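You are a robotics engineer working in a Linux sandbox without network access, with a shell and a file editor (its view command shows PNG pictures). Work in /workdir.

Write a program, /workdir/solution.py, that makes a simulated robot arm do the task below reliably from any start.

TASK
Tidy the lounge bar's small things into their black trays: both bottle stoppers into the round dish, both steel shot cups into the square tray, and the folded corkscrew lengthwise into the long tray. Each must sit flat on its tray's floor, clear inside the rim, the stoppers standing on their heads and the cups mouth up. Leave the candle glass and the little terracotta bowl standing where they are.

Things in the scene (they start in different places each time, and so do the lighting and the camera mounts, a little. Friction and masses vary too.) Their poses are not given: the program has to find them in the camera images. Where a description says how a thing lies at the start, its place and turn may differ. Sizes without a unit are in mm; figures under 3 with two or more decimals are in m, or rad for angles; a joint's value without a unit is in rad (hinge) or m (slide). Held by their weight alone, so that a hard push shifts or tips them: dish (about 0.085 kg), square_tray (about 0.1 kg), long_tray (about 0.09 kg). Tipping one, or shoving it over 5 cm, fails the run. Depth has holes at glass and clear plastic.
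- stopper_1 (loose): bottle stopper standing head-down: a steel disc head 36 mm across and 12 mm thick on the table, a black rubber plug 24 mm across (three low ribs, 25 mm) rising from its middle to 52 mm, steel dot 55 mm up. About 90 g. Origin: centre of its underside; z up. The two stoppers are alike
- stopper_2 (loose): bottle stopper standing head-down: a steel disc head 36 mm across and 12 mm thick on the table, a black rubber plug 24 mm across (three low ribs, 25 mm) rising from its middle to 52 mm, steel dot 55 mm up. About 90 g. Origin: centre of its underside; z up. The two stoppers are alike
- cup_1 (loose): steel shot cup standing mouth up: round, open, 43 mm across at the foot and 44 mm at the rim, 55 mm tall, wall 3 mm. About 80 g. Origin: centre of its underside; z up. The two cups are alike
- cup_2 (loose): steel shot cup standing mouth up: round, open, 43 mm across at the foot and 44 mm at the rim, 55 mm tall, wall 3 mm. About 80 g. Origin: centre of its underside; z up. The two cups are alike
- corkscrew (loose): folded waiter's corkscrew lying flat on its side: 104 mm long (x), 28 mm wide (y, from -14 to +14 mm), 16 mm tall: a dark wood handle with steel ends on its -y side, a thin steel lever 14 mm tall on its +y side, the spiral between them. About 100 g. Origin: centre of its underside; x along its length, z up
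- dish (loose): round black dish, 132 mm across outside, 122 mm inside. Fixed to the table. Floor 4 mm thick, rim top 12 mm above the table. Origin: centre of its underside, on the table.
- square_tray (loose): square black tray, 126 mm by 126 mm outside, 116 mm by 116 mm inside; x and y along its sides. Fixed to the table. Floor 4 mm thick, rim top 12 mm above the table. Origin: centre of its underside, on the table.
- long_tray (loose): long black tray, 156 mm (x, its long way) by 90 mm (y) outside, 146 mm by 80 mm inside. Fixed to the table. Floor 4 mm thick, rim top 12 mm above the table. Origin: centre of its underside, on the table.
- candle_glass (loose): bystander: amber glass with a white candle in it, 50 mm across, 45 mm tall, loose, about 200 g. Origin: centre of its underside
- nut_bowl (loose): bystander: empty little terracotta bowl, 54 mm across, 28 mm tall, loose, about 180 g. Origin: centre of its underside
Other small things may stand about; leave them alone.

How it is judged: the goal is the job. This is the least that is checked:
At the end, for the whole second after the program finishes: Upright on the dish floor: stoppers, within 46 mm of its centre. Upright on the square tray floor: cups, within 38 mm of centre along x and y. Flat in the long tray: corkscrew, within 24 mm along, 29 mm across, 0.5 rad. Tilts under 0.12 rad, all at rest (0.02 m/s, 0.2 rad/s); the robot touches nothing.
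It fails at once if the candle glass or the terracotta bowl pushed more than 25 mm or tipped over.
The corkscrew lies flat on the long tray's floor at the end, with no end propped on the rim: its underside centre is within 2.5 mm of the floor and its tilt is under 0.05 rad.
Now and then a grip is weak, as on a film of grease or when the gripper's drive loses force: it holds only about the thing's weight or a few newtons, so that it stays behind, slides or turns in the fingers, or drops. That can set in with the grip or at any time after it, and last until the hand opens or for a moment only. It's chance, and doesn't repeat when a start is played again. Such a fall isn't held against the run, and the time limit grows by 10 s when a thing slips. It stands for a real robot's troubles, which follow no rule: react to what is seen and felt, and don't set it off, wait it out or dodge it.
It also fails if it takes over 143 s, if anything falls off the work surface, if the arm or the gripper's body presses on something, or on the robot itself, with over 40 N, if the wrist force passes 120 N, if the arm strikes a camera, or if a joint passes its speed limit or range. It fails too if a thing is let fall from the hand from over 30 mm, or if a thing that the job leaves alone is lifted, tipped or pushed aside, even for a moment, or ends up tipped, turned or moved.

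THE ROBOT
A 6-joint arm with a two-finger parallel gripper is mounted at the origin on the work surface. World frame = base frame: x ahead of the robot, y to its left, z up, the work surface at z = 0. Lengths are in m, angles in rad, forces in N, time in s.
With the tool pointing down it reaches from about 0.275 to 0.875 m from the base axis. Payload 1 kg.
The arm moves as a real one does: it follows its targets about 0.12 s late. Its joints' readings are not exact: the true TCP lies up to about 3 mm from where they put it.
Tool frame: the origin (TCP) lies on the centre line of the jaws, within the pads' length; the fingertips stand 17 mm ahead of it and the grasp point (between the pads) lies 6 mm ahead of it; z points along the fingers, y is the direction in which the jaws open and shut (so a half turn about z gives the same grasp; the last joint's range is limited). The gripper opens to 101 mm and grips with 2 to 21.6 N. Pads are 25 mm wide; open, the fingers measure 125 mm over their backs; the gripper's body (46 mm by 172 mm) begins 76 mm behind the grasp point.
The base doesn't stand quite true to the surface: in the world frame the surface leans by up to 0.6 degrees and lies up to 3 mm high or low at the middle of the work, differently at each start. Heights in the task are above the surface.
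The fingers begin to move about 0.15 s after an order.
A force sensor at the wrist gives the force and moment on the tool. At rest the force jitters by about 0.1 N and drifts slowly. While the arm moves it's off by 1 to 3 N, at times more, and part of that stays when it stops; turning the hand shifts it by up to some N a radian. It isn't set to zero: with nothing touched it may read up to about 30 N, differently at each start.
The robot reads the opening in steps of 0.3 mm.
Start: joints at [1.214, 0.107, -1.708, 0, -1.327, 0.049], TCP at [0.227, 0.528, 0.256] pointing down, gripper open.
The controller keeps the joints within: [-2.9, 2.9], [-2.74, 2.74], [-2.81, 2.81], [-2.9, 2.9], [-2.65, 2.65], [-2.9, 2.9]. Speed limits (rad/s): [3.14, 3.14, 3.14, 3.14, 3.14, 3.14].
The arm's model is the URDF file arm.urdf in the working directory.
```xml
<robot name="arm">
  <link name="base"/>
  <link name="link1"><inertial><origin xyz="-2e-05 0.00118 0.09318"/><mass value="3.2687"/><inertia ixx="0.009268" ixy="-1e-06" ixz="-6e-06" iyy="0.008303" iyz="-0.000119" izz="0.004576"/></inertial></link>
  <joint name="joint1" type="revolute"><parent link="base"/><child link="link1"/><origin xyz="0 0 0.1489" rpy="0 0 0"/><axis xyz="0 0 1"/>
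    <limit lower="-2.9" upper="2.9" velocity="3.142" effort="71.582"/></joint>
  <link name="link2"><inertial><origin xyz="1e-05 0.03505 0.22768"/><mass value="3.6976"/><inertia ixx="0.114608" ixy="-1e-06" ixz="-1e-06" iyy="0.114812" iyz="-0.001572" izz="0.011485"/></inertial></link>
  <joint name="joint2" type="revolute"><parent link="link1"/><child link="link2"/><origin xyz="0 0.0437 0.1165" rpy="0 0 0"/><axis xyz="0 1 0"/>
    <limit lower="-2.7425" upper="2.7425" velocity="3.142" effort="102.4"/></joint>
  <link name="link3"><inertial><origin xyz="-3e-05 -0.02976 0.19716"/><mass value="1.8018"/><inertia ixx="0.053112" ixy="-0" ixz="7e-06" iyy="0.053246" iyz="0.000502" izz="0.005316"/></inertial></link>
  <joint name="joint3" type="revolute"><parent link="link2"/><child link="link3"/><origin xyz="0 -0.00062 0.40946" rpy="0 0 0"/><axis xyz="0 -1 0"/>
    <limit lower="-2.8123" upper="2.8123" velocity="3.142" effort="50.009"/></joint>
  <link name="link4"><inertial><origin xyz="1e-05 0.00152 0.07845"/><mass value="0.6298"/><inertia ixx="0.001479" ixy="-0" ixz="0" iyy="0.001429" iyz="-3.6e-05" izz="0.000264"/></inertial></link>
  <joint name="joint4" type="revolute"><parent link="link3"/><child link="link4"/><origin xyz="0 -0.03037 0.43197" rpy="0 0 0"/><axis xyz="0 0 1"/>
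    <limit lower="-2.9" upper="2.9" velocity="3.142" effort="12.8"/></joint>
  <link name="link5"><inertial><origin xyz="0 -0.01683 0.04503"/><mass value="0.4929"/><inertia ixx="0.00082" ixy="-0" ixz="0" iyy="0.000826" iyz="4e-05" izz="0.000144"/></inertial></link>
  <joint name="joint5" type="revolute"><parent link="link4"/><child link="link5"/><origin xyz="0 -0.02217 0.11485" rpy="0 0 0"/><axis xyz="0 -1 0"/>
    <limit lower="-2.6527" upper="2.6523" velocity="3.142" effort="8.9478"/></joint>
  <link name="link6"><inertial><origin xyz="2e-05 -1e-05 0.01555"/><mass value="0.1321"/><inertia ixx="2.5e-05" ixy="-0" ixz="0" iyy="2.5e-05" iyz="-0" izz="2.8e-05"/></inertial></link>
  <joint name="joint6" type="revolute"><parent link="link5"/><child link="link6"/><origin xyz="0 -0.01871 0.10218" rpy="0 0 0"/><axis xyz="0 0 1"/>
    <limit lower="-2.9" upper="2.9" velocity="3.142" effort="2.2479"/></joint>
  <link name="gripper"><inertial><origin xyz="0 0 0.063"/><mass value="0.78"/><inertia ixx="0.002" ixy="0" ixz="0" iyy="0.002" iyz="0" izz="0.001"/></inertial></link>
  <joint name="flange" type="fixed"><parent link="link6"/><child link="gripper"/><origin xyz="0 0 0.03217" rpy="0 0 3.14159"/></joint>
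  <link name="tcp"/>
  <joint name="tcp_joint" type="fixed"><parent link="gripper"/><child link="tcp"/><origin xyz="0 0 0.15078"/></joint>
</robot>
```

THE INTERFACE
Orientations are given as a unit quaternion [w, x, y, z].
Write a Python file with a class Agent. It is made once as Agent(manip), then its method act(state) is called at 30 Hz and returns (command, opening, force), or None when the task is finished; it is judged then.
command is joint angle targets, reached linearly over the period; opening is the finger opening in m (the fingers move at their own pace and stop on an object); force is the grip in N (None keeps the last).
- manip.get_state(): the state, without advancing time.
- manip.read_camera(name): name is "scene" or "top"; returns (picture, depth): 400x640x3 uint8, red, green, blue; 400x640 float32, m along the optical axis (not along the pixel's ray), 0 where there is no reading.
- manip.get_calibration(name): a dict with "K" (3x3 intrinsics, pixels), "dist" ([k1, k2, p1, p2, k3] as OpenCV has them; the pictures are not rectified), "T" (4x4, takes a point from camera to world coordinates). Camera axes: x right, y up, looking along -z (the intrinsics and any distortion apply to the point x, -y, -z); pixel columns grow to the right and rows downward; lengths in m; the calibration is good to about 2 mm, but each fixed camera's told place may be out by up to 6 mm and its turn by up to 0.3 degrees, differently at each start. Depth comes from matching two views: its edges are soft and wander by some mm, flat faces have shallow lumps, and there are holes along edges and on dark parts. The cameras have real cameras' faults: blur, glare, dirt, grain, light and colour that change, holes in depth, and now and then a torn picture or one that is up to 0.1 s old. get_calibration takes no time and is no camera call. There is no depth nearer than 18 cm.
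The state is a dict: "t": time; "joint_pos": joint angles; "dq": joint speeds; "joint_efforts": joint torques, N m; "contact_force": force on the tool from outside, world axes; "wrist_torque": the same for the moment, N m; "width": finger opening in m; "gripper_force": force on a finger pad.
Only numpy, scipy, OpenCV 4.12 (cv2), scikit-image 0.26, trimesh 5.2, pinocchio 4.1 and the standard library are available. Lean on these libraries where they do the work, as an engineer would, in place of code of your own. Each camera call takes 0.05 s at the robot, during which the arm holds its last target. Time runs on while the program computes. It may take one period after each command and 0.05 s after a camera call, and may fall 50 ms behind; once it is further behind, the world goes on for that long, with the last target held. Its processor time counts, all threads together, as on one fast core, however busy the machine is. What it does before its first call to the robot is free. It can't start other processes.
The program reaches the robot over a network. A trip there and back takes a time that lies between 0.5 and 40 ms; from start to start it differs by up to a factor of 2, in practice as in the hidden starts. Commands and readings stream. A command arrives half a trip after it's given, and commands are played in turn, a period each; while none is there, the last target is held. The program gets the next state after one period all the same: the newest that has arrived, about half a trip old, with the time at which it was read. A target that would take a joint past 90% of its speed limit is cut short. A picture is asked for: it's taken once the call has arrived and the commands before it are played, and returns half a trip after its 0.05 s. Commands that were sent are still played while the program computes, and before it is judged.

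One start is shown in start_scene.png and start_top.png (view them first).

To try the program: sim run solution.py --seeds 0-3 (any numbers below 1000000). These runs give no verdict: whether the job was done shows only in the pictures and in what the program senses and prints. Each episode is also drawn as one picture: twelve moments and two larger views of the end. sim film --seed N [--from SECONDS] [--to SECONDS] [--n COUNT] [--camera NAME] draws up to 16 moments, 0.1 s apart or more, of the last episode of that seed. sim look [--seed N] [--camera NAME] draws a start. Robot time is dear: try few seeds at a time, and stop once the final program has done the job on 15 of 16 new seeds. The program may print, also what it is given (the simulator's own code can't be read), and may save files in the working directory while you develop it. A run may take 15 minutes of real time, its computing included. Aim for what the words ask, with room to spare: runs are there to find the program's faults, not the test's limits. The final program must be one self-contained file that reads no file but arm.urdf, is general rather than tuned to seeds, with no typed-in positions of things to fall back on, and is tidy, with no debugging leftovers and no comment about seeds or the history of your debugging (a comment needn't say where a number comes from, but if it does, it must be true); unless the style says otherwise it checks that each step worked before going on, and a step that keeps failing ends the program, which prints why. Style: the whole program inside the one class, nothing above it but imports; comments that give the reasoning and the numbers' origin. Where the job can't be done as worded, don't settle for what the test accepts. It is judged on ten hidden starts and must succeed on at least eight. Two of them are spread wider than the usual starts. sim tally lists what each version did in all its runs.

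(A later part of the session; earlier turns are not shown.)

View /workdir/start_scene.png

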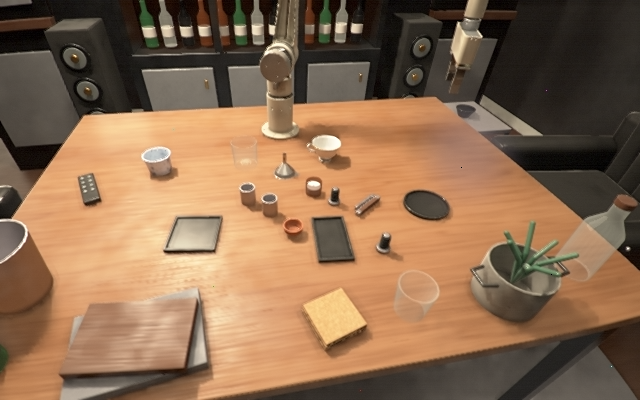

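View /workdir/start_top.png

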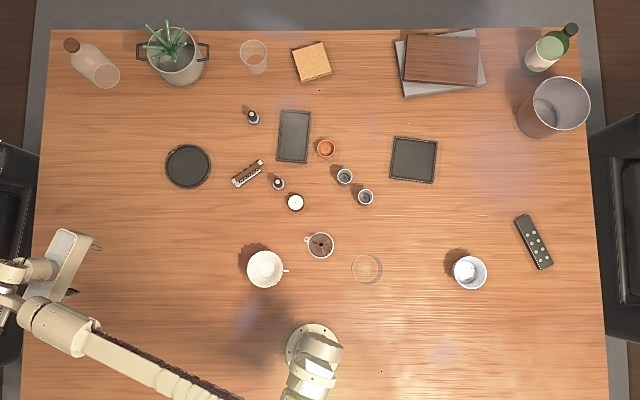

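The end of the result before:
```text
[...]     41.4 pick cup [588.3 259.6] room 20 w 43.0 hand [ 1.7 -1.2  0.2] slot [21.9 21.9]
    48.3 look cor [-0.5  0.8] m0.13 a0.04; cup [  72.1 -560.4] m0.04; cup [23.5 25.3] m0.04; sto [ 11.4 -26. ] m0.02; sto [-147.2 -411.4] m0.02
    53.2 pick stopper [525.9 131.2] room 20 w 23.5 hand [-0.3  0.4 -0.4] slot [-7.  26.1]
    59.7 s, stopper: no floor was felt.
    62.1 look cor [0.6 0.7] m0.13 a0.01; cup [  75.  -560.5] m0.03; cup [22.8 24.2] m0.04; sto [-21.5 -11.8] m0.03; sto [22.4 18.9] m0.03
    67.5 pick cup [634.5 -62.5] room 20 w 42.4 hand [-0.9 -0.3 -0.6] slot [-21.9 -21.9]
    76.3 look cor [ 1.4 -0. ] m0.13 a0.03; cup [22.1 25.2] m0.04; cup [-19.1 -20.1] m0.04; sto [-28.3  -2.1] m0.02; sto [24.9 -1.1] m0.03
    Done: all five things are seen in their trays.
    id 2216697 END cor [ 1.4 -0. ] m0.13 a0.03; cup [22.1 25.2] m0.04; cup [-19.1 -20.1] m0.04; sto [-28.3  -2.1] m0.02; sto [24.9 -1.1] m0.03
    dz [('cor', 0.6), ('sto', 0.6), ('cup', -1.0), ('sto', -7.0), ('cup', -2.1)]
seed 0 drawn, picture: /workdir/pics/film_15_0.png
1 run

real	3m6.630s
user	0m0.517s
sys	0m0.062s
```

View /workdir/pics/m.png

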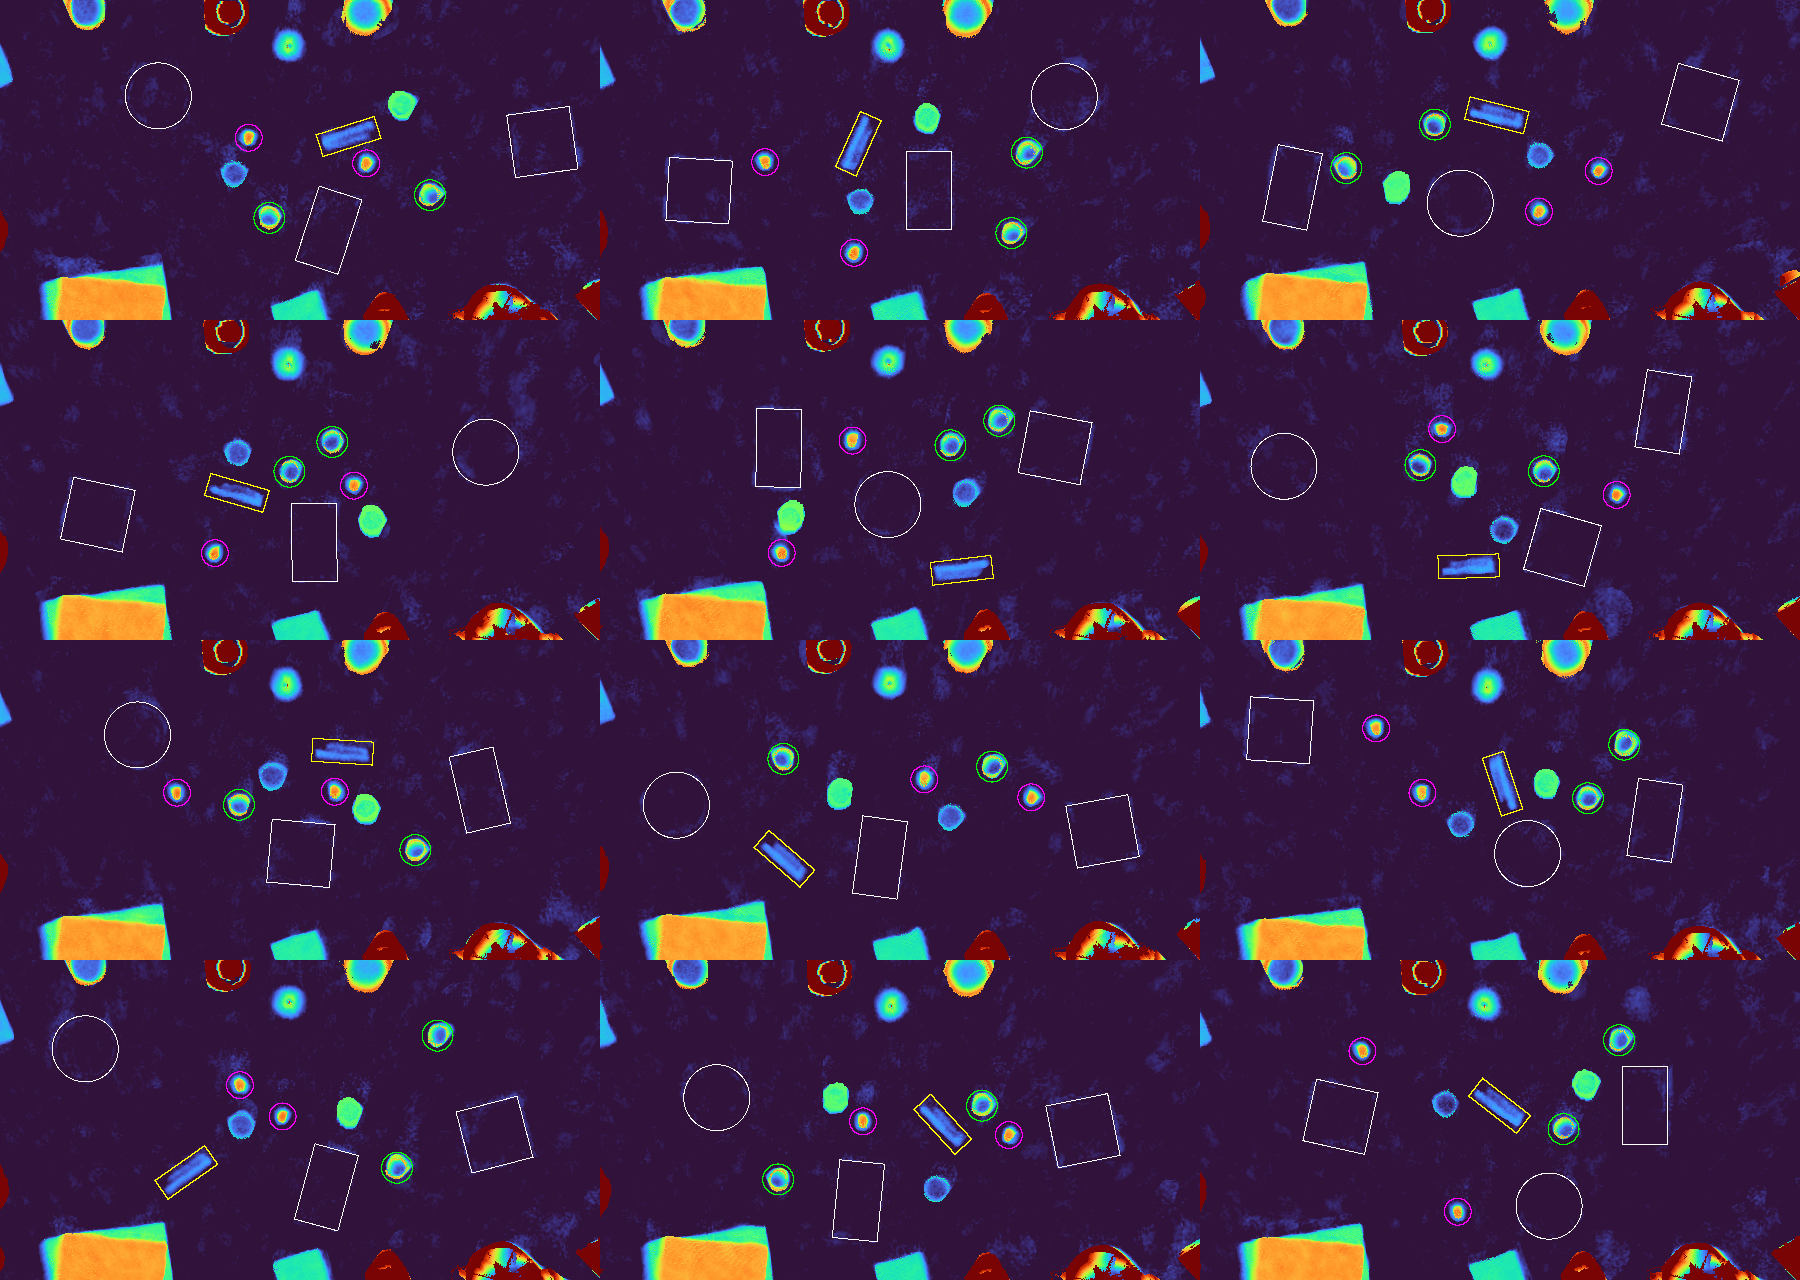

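```bash
cd /workdir; cat > dev/tr.py <<'E'
import sys,pickle,numpy as np
np.set_printoptions(precision=2,suppress=True,linewidth=200)
d=pickle.load(open(f'/workdir/data/run{sys.argv[1]}.pkl','rb')); a,b=map(float,sys.argv[2:4]); k=int(sys.argv[4])
for st,ph,pose,p,o in [l for l in d['log'] if a<=l[0]['t']<=b][::k]:
    print('%.2f'%st['t'],ph,'cz %.1f'%(pose[2]*1e3),(p*1e3).round(1),'w %.1f/%.0f g %.1f'%(st['width']*1e3,o*1e3,st['gripper_force']),st['contact_force'],st['wrist_torque'])
E
python dev/tr.py 0 7.6 8.9 2; echo; python dev/tr.py 0 58.0 60.0 2; echo; python dev/tr.py 0 31.9 33.3 2; echo; python dev/tr.py 0 41.2 46.2 4
```

View /workdir/pics/film_15_0.png

View /workdir/pics/ends.png

```text
7.60 pick cz 14.1 [472.5  96.   16.5] w 44.7/45 g 0.0 [  4.06   1.55 -11.1 ] [ 0.03 -0.03  0.02]
7.67 pick cz 14.0 [472.6  96.   15.1] w 44.7/45 g 0.0 [  3.99   1.59 -11.24] [ 0.03 -0.03  0.01]
7.73 pick cz 14.0 [472.7  96.   14.5] w 44.7/45 g 0.0 [  4.09   1.69 -10.86] [ 0.04 -0.01  0.02]
7.80 pick cz 14.0 [472.8  96.   14.4] w 44.7/45 g 0.0 [  4.22   1.68 -10.93] [ 0.03 -0.02  0.02]
7.87 pick cz 14.0 [472.9  96.1  14.4] w 44.7/0 g 0.0 [  4.14   1.54 -10.81] [ 0.03 -0.03 -0.  ]
7.93 pick cz 14.0 [472.9  96.1  14.4] w 44.7/0 g 0.0 [  4.25   1.65 -10.87] [ 0.05 -0.01  0.02]
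8.00 pick cz 14.0 [472.8  96.   14.3] w 44.7/0 g 0.0 [  4.07   1.59 -10.8 ] [ 0.04 -0.02  0.  ]
8.07 pick cz 14.0 [472.7  96.   14.2] w 40.7/0 g 0.0 [  4.08   1.6  -10.77] [ 0.01 -0.04  0.01]
8.13 pick cz 14.0 [472.6  96.   14.2] w 32.4/0 g 0.0 [  4.21   1.5  -11.  ] [ 0.03 -0.03  0.02]
8.20 pick cz 14.0 [472.7  96.   14.2] w 27.8/0 g 19.8 [ 3.89  1.66 -9.7 ] [ 0.08 -0.03  0.02]
8.27 pick cz 14.0 [472.7  96.   14.2] w 27.8/0 g 19.8 [  4.01   1.69 -10.63] [ 0.04 -0.02  0.01]
8.33 place cz 14.0 [472.7  96.   14.2] w 27.8/0 g 19.8 [  4.11   1.34 -10.65] [ 0.03 -0.05  0.02]
8.40 place cz 14.6 [472.7  96.   14.2] w 27.8/0 g 7.4 [  4.05   1.45 -10.5 ] [ 0.06 -0.02  0.01]
8.47 place cz 16.7 [472.7  96.   14.2] w 27.8/0 g 6.0 [  4.04   1.5  -10.53] [ 0.03 -0.03 -0.  ]
8.53 place cz 20.7 [472.7  96.   14.2] w 27.8/0 g 5.9 [  4.46   1.74 -11.03] [ 0.07 -0.09  0.01]
8.60 place cz 26.7 [471.4  95.7  14.6] w 27.8/0 g 5.9 [  4.16   1.24 -11.9 ] [ 0.04 -0.03 -0.  ]
8.67 place cz 34.6 [470.3  95.5  17.1] w 27.8/0 g 5.9 [  3.77   1.09 -12.26] [ 0.03 -0.02 -0.  ]
8.73 place cz 44.2 [470.3  95.5  22.2] w 27.8/0 g 5.9 [  4.6    1.52 -11.52] [ 0.03 -0.05  0.01]
8.80 park cz 49.6 [470.   95.6  29.3] w 13.6/0 g 0.0 [  4.16   1.49 -11.73] [ 0.02 -0.03  0.01]
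8.87 park cz 53.6 [471.   96.   38.7] w 3.3/0 g 0.0 [  3.61   1.45 -11.73] [ 0.01 -0.01  0.02]

58.00 place cz 58.3 [ 400.  -311.    70.4] w 23.8/0 g 10.0 [  5.41   3.12 -11.16] [ 0.02 -0.07 -0.01]
58.07 place cz 53.6 [ 399.4 -310.6   65.6] w 23.8/0 g 10.0 [  5.17   2.71 -11.59] [ 0.01 -0.07  0.01]
58.13 place cz 49.3 [ 399.2 -310.5   60.6] w 23.8/0 g 10.0 [  5.01   2.72 -11.58] [ 0.02 -0.07 -0.02]
58.20 place cz 46.0 [ 399.1 -310.5   55.8] w 23.8/0 g 10.0 [  4.95   2.5  -11.38] [ 0.01 -0.09 -0.02]
58.27 place cz 43.7 [ 398.9 -310.4   51.1] w 23.8/0 g 10.0 [  5.04   3.02 -11.4 ] [-0.01 -0.07 -0.02]
58.33 place cz 42.4 [ 398.7 -310.3   47.2] w 23.8/0 g 10.0 [  5.24   3.09 -11.54] [ 0.01 -0.09  0.01]
58.40 place cz 42.0 [ 398.7 -310.3   44.4] w 23.8/0 g 10.0 [  4.97   2.98 -11.46] [ 0.02 -0.07 -0.02]
58.47 place cz 41.7 [ 398.8 -310.4   42.8] w 23.8/0 g 10.0 [  5.17   2.65 -11.88] [ 0.04 -0.09 -0.01]
58.53 place cz 41.0 [ 399.  -310.5   42.2] w 23.8/0 g 10.0 [  4.98   2.75 -11.77] [ 0.03 -0.09 -0.02]
58.60 place cz 40.3 [ 399.3 -310.7   42.1] w 23.8/0 g 10.0 [  5.09   2.96 -11.44] [ 0.04 -0.08 -0.  ]
58.67 place cz 39.7 [ 399.6 -311.    41.8] w 23.8/0 g 10.0 [  5.21   2.68 -11.57] [ 0.01 -0.09 -0.02]
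58.73 place cz 39.0 [ 399.5 -310.9   41.1] w 23.8/0 g 10.0 [  5.08   2.78 -11.5 ] [ 0.02 -0.07 -0.  ]
58.80 place cz 38.3 [ 399.2 -310.7   40.2] w 23.8/0 g 10.0 [  5.     2.75 -11.59] [ 0.02 -0.08  0.01]
58.87 place cz 37.7 [ 399.1 -310.6   39.4] w 23.8/0 g 10.0 [  5.24   2.96 -11.75] [-0.   -0.06 -0.01]
58.93 place cz 37.0 [ 399.2 -310.7   38.8] w 23.8/0 g 10.0 [  5.07   3.09 -10.89] [-0.01 -0.09 -0.01]
59.00 place cz 36.3 [ 399.3 -310.8   38.7] w 23.8/0 g 10.0 [ 4.65  3.22 -9.87] [ 0.11 -0.01 -0.01]
59.07 place cz 35.7 [ 399.7 -311.    38.3] w 23.8/0 g 10.0 [ 4.88  3.13 -9.75] [ 0.07 -0.01 -0.01]
59.13 place cz 35.0 [ 399.9 -311.3   37.6] w 23.8/0 g 10.0 [ 5.18  2.71 -9.51] [ 0.04 -0.06 -0.01]
59.20 place cz 34.3 [ 400.  -311.3   37. ] w 23.8/0 g 10.0 [ 5.14  2.87 -9.65] [ 0.02 -0.08 -0.02]
59.27 place cz 33.7 [ 399.9 -311.2   36.1] w 23.8/0 g 10.0 [ 5.04  2.54 -9.66] [-0.01 -0.08 -0.01]
59.33 place cz 33.0 [ 399.8 -311.1   35.3] w 23.8/0 g 10.0 [ 5.04  2.45 -9.83] [-0.01 -0.08 -0.01]
59.40 place cz 32.3 [ 399.6 -311.    34.4] w 23.8/0 g 10.0 [ 5.39  2.6  -9.57] [-0.04 -0.08 -0.01]
59.47 place cz 31.7 [ 399.4 -310.8   33.6] w 23.8/0 g 10.0 [ 5.19  2.31 -9.54] [-0.04 -0.06 -0.01]
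59.53 place cz 31.0 [ 399.3 -310.7   32.8] w 23.8/0 g 10.0 [ 4.95  2.26 -9.83] [-0.04 -0.05 -0.01]
59.60 place cz 30.3 [ 399.2 -310.7   32.1] w 23.8/0 g 10.0 [ 4.82  2.23 -9.46] [-0.04 -0.07 -0.01]
59.67 place cz 30.0 [ 399.1 -310.6   31.3] w 23.8/0 g 10.0 [ 4.89  2.47 -9.5 ] [-0.06 -0.06 -0.  ]
59.73 place cz 30.0 [ 399.1 -310.6   30.6] w 23.8/0 g 10.0 [ 4.95  2.22 -9.85] [-0.07 -0.04 -0.02]
59.80 place cz 30.0 [ 399.  -310.5   30.1] w 23.8/37 g 10.0 [ 4.67  2.13 -9.93] [-0.08 -0.02 -0.  ]
59.87 place cz 30.0 [ 399.  -310.5   29.9] w 23.8/37 g 10.0 [ 4.9   2.22 -9.99] [-0.08 -0.03 -0.01]
59.93 place cz 30.0 [ 399.  -310.5   29.9] w 23.8/37 g 10.0 [ 4.75  2.11 -9.94] [-0.09  0.   -0.02]
60.00 place cz 30.0 [ 399.1 -310.4   29.8] w 24.8/37 g 0.0 [  5.26   2.5  -10.69] [ 0.   -0.08 -0.02]

31.92 place cz 75.3 [ 380.4 -259.2   76.9] w 23.5/0 g 20.0 [  5.4    3.51 -11.97] [ 0.01 -0.12 -0.02]
31.98 place cz 73.0 [ 379.9 -258.9   76.4] w 23.5/0 g 20.0 [  5.03   3.78 -12.12] [ 0.03 -0.09 -0.02]
32.05 place cz 69.7 [ 381.2 -259.7   76.6] w 23.5/0 g 20.0 [  5.45   3.67 -11.43] [ 0.04 -0.12 -0.02]
32.12 place cz 65.4 [ 382.  -260.3   75.7] w 23.5/0 g 20.0 [  5.44   3.46 -11.27] [ 0.02 -0.12 -0.02]
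32.18 place cz 60.7 [ 381.7 -260.    72.5] w 23.5/0 g 20.0 [  5.53   3.48 -11.32] [ 0.02 -0.13 -0.03]
32.25 place cz 55.9 [ 381.  -259.6   68.1] w 23.5/0 g 20.0 [  5.54   3.61 -12.23] [ 0.01 -0.11 -0.02]
32.32 place cz 51.4 [ 380.7 -259.4   63.2] w 23.5/0 g 20.0 [  5.53   3.16 -12.35] [ 0.03 -0.12 -0.02]
32.38 place cz 47.5 [ 380.5 -259.4   58.3] w 23.5/0 g 20.0 [  5.5    3.36 -11.88] [ 0.03 -0.12 -0.02]
32.45 place cz 44.7 [ 380.3 -259.2   53.4] w 23.5/0 g 20.0 [  5.23   3.52 -12.01] [-0.   -0.11 -0.02]
32.52 place cz 42.9 [ 380.1 -259.1   49.1] w 23.5/0 g 20.0 [  5.27   3.54 -12.19] [ 0.01 -0.11 -0.03]
32.58 place cz 42.1 [ 380.  -259.    45.7] w 23.5/0 g 20.0 [  5.39   3.61 -12.06] [ 0.03 -0.12 -0.04]
32.65 place cz 42.0 [ 380.1 -259.1   43.5] w 23.5/0 g 20.0 [  5.42   3.17 -12.02] [ 0.02 -0.12 -0.03]
32.72 place cz 41.3 [ 380.2 -259.1   42.4] w 23.5/0 g 20.0 [  5.39   3.5  -11.92] [ 0.03 -0.12 -0.03]
32.78 place cz 40.7 [ 380.4 -259.3   42.1] w 23.5/0 g 20.0 [  5.23   3.43 -11.58] [ 0.01 -0.11 -0.04]
32.85 place cz 40.0 [ 380.9 -259.5   42. ] w 23.5/0 g 20.0 [  5.11   3.31 -11.7 ] [ 0.03 -0.12 -0.04]
32.92 place cz 39.3 [ 380.9 -259.6   41.5] w 23.5/0 g 20.0 [  5.31   3.39 -11.73] [ 0.02 -0.1  -0.03]
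32.98 place cz 38.7 [ 380.7 -259.4   40.6] w 23.5/0 g 20.0 [  5.19   3.56 -11.68] [ 0.03 -0.11 -0.  ]
33.05 place cz 38.0 [ 380.5 -259.3   39.8] w 23.5/0 g 20.0 [  5.3    3.63 -11.71] [ 0.01 -0.12 -0.04]
33.12 place cz 37.3 [ 380.5 -259.3   39.1] w 23.5/0 g 20.0 [  5.43   3.72 -11.68] [ 0.03 -0.11 -0.02]
33.18 place cz 36.7 [ 380.5 -259.3   38.4] w 23.5/0 g 20.0 [  5.55   3.7  -11.54] [ 0.03 -0.12 -0.02]
33.25 place cz 36.0 [ 380.5 -259.3   37.7] w 23.5/0 g 20.0 [  5.57   3.62 -11.77] [ 0.01 -0.11 -0.03]

41.21 pick cz 33.0 [588.5 259.7  33.3] w 56.3/0 g 0.0 [  4.74   5.4  -10.72] [ 0.06 -0.15 -0.04]
41.34 pick cz 33.0 [588.5 259.6  33.3] w 43.0/0 g 20.0 [  4.79   5.5  -10.39] [ 0.08 -0.16 -0.06]
41.48 place cz 33.3 [588.5 259.7  33.3] w 43.0/0 g 20.0 [  4.87   5.48 -10.35] [ 0.04 -0.17 -0.05]
41.61 place cz 38.5 [588.5 259.7  33.3] w 43.0/0 g 20.0 [  4.9    5.39 -10.31] [ 0.03 -0.17 -0.05]
41.74 place cz 52.6 [586.  258.7  34. ] w 43.0/0 g 20.0 [  4.77   5.34 -12.34] [ 0.05 -0.13 -0.05]
41.88 place cz 73.3 [585.5 258.5  45.6] w 43.0/0 g 20.0 [  4.44   5.1  -12.06] [ 0.04 -0.13 -0.05]
42.01 place cz 94.8 [587.4 259.7  67.5] w 43.0/0 g 20.0 [  5.24   5.3  -12.01] [ 0.07 -0.17 -0.06]
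42.14 place cz 111.0 [588.4 260.4  90.7] w 43.0/0 g 20.0 [  4.97   5.2  -11.63] [ 0.05 -0.17 -0.05]
42.27 place cz 118.4 [588.9 260.4 108.8] w 43.0/0 g 20.0 [  5.1    4.95 -11.13] [ 0.05 -0.17 -0.05]
42.41 place cz 119.2 [588.7 260.1 117.8] w 43.0/0 g 20.0 [  4.89   5.42 -11.26] [ 0.06 -0.17 -0.06]
42.54 place cz 119.2 [587.9 259.6 118.5] w 43.0/0 g 20.0 [  4.71   5.33 -11.57] [ 0.05 -0.17 -0.04]
42.67 place cz 119.2 [587.7 260.2 118.6] w 43.0/0 g 20.0 [  5.16   4.7  -11.56] [ 0.   -0.17 -0.06]
42.81 place cz 119.2 [587.1 269.8 119.4] w 43.0/0 g 20.0 [  5.57   5.08 -11.55] [ 0.02 -0.18 -0.05]
42.94 place cz 119.2 [583.6 290.1 119. ] w 43.0/0 g 20.0 [  4.7    5.11 -12.21] [-0.01 -0.18 -0.05]
43.08 place cz 119.2 [577.2 321.4 118.9] w 43.0/0 g 20.0 [  5.42   5.04 -11.29] [ 0.03 -0.17 -0.07]
43.21 place cz 119.2 [566.8 359.8 118.6] w 43.0/0 g 20.0 [  5.16   5.23 -11.21] [ 0.04 -0.2  -0.06]
43.34 place cz 119.2 [552.6 401.4 118.3] w 43.0/0 g 20.0 [  4.57   5.52 -11.43] [ 0.05 -0.19 -0.05]
43.48 place cz 119.2 [536.2 440.8 118. ] w 43.0/0 g 20.0 [  5.15   5.83 -11.35] [ 0.11 -0.18 -0.06]
43.61 place cz 119.2 [520.2 473.2 117.6] w 43.0/0 g 20.0 [  4.69   6.03 -11.86] [ 0.13 -0.16 -0.07]
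43.74 place cz 119.2 [508.2 495.1 117.5] w 43.0/0 g 20.0 [  4.09   6.31 -11.64] [ 0.14 -0.13 -0.06]
43.88 place cz 119.2 [502.8 505.4 118.3] w 43.0/0 g 20.0 [  4.68   5.73 -11.54] [ 0.1  -0.15 -0.06]
44.01 place cz 114.0 [502.  507.5 118.9] w 43.0/0 g 20.0 [  4.64   5.52 -11.6 ] [ 0.07 -0.17 -0.06]
44.14 place cz 95.5 [503.3 508.5 117.7] w 43.0/0 g 20.0 [  4.67   5.92 -10.71] [ 0.06 -0.18 -0.06]
44.27 place cz 79.4 [504.1 509.2 103.4] w 43.0/0 g 20.0 [  5.42   6.11 -11.06] [ 0.09 -0.2  -0.06]
44.41 place cz 77.0 [500.5 505.8  79.4] w 43.0/0 g 20.0 [  3.85   5.77 -13.52] [ 0.06 -0.14 -0.06]
44.54 place cz 77.0 [500.7 506.4  74.4] w 43.0/0 g 20.0 [  4.72   5.4  -12.24] [ 0.06 -0.15 -0.07]
44.67 place cz 75.3 [502.1 508.5  77.5] w 43.0/0 g 20.0 [  4.85   5.7  -11.32] [ 0.08 -0.17 -0.06]
44.81 place cz 69.7 [501.8 508.2  76.2] w 43.0/0 g 20.0 [  4.42   5.46 -11.9 ] [ 0.03 -0.16 -0.06]
44.94 place cz 60.7 [503.2 509.8  74.2] w 43.0/0 g 20.0 [  5.02   5.8  -11.34] [ 0.06 -0.18 -0.06]
45.08 place cz 51.4 [501.9 508.4  63.4] w 43.0/0 g 20.0 [  4.63   5.18 -11.26] [ 0.07 -0.17 -0.07]
45.21 place cz 44.7 [501.4 507.8  52.9] w 43.0/0 g 20.0 [  4.5    5.3  -11.51] [ 0.07 -0.16 -0.07]
45.34 place cz 42.1 [501.5 507.9  45.5] w 43.0/0 g 20.0 [  4.66   5.86 -11.87] [ 0.06 -0.17 -0.05]
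45.48 place cz 41.3 [501.5 507.9  42.1] w 43.0/0 g 20.0 [  4.31   5.48 -11.97] [ 0.05 -0.17 -0.05]
45.61 place cz 40.0 [502.  508.5  42.2] w 43.0/0 g 20.0 [  4.45   5.43 -11.56] [ 0.07 -0.19 -0.06]
45.74 place cz 38.7 [502.  508.4  40.9] w 43.0/0 g 20.0 [  4.52   5.68 -11.66] [ 0.05 -0.18 -0.07]
45.88 place cz 37.3 [501.7 508.2  39.1] w 43.0/0 g 20.0 [  4.48   5.56 -11.58] [ 0.05 -0.17 -0.07]
46.01 place cz 36.0 [501.8 508.2  37.8] w 43.0/0 g 20.0 [  4.66   5.75 -11.64] [ 0.07 -0.16 -0.05]
46.14 place cz 34.7 [501.7 508.2  36.4] w 43.0/0 g 20.0 [  4.58   5.79 -11.53] [ 0.08 -0.16 -0.06]
```

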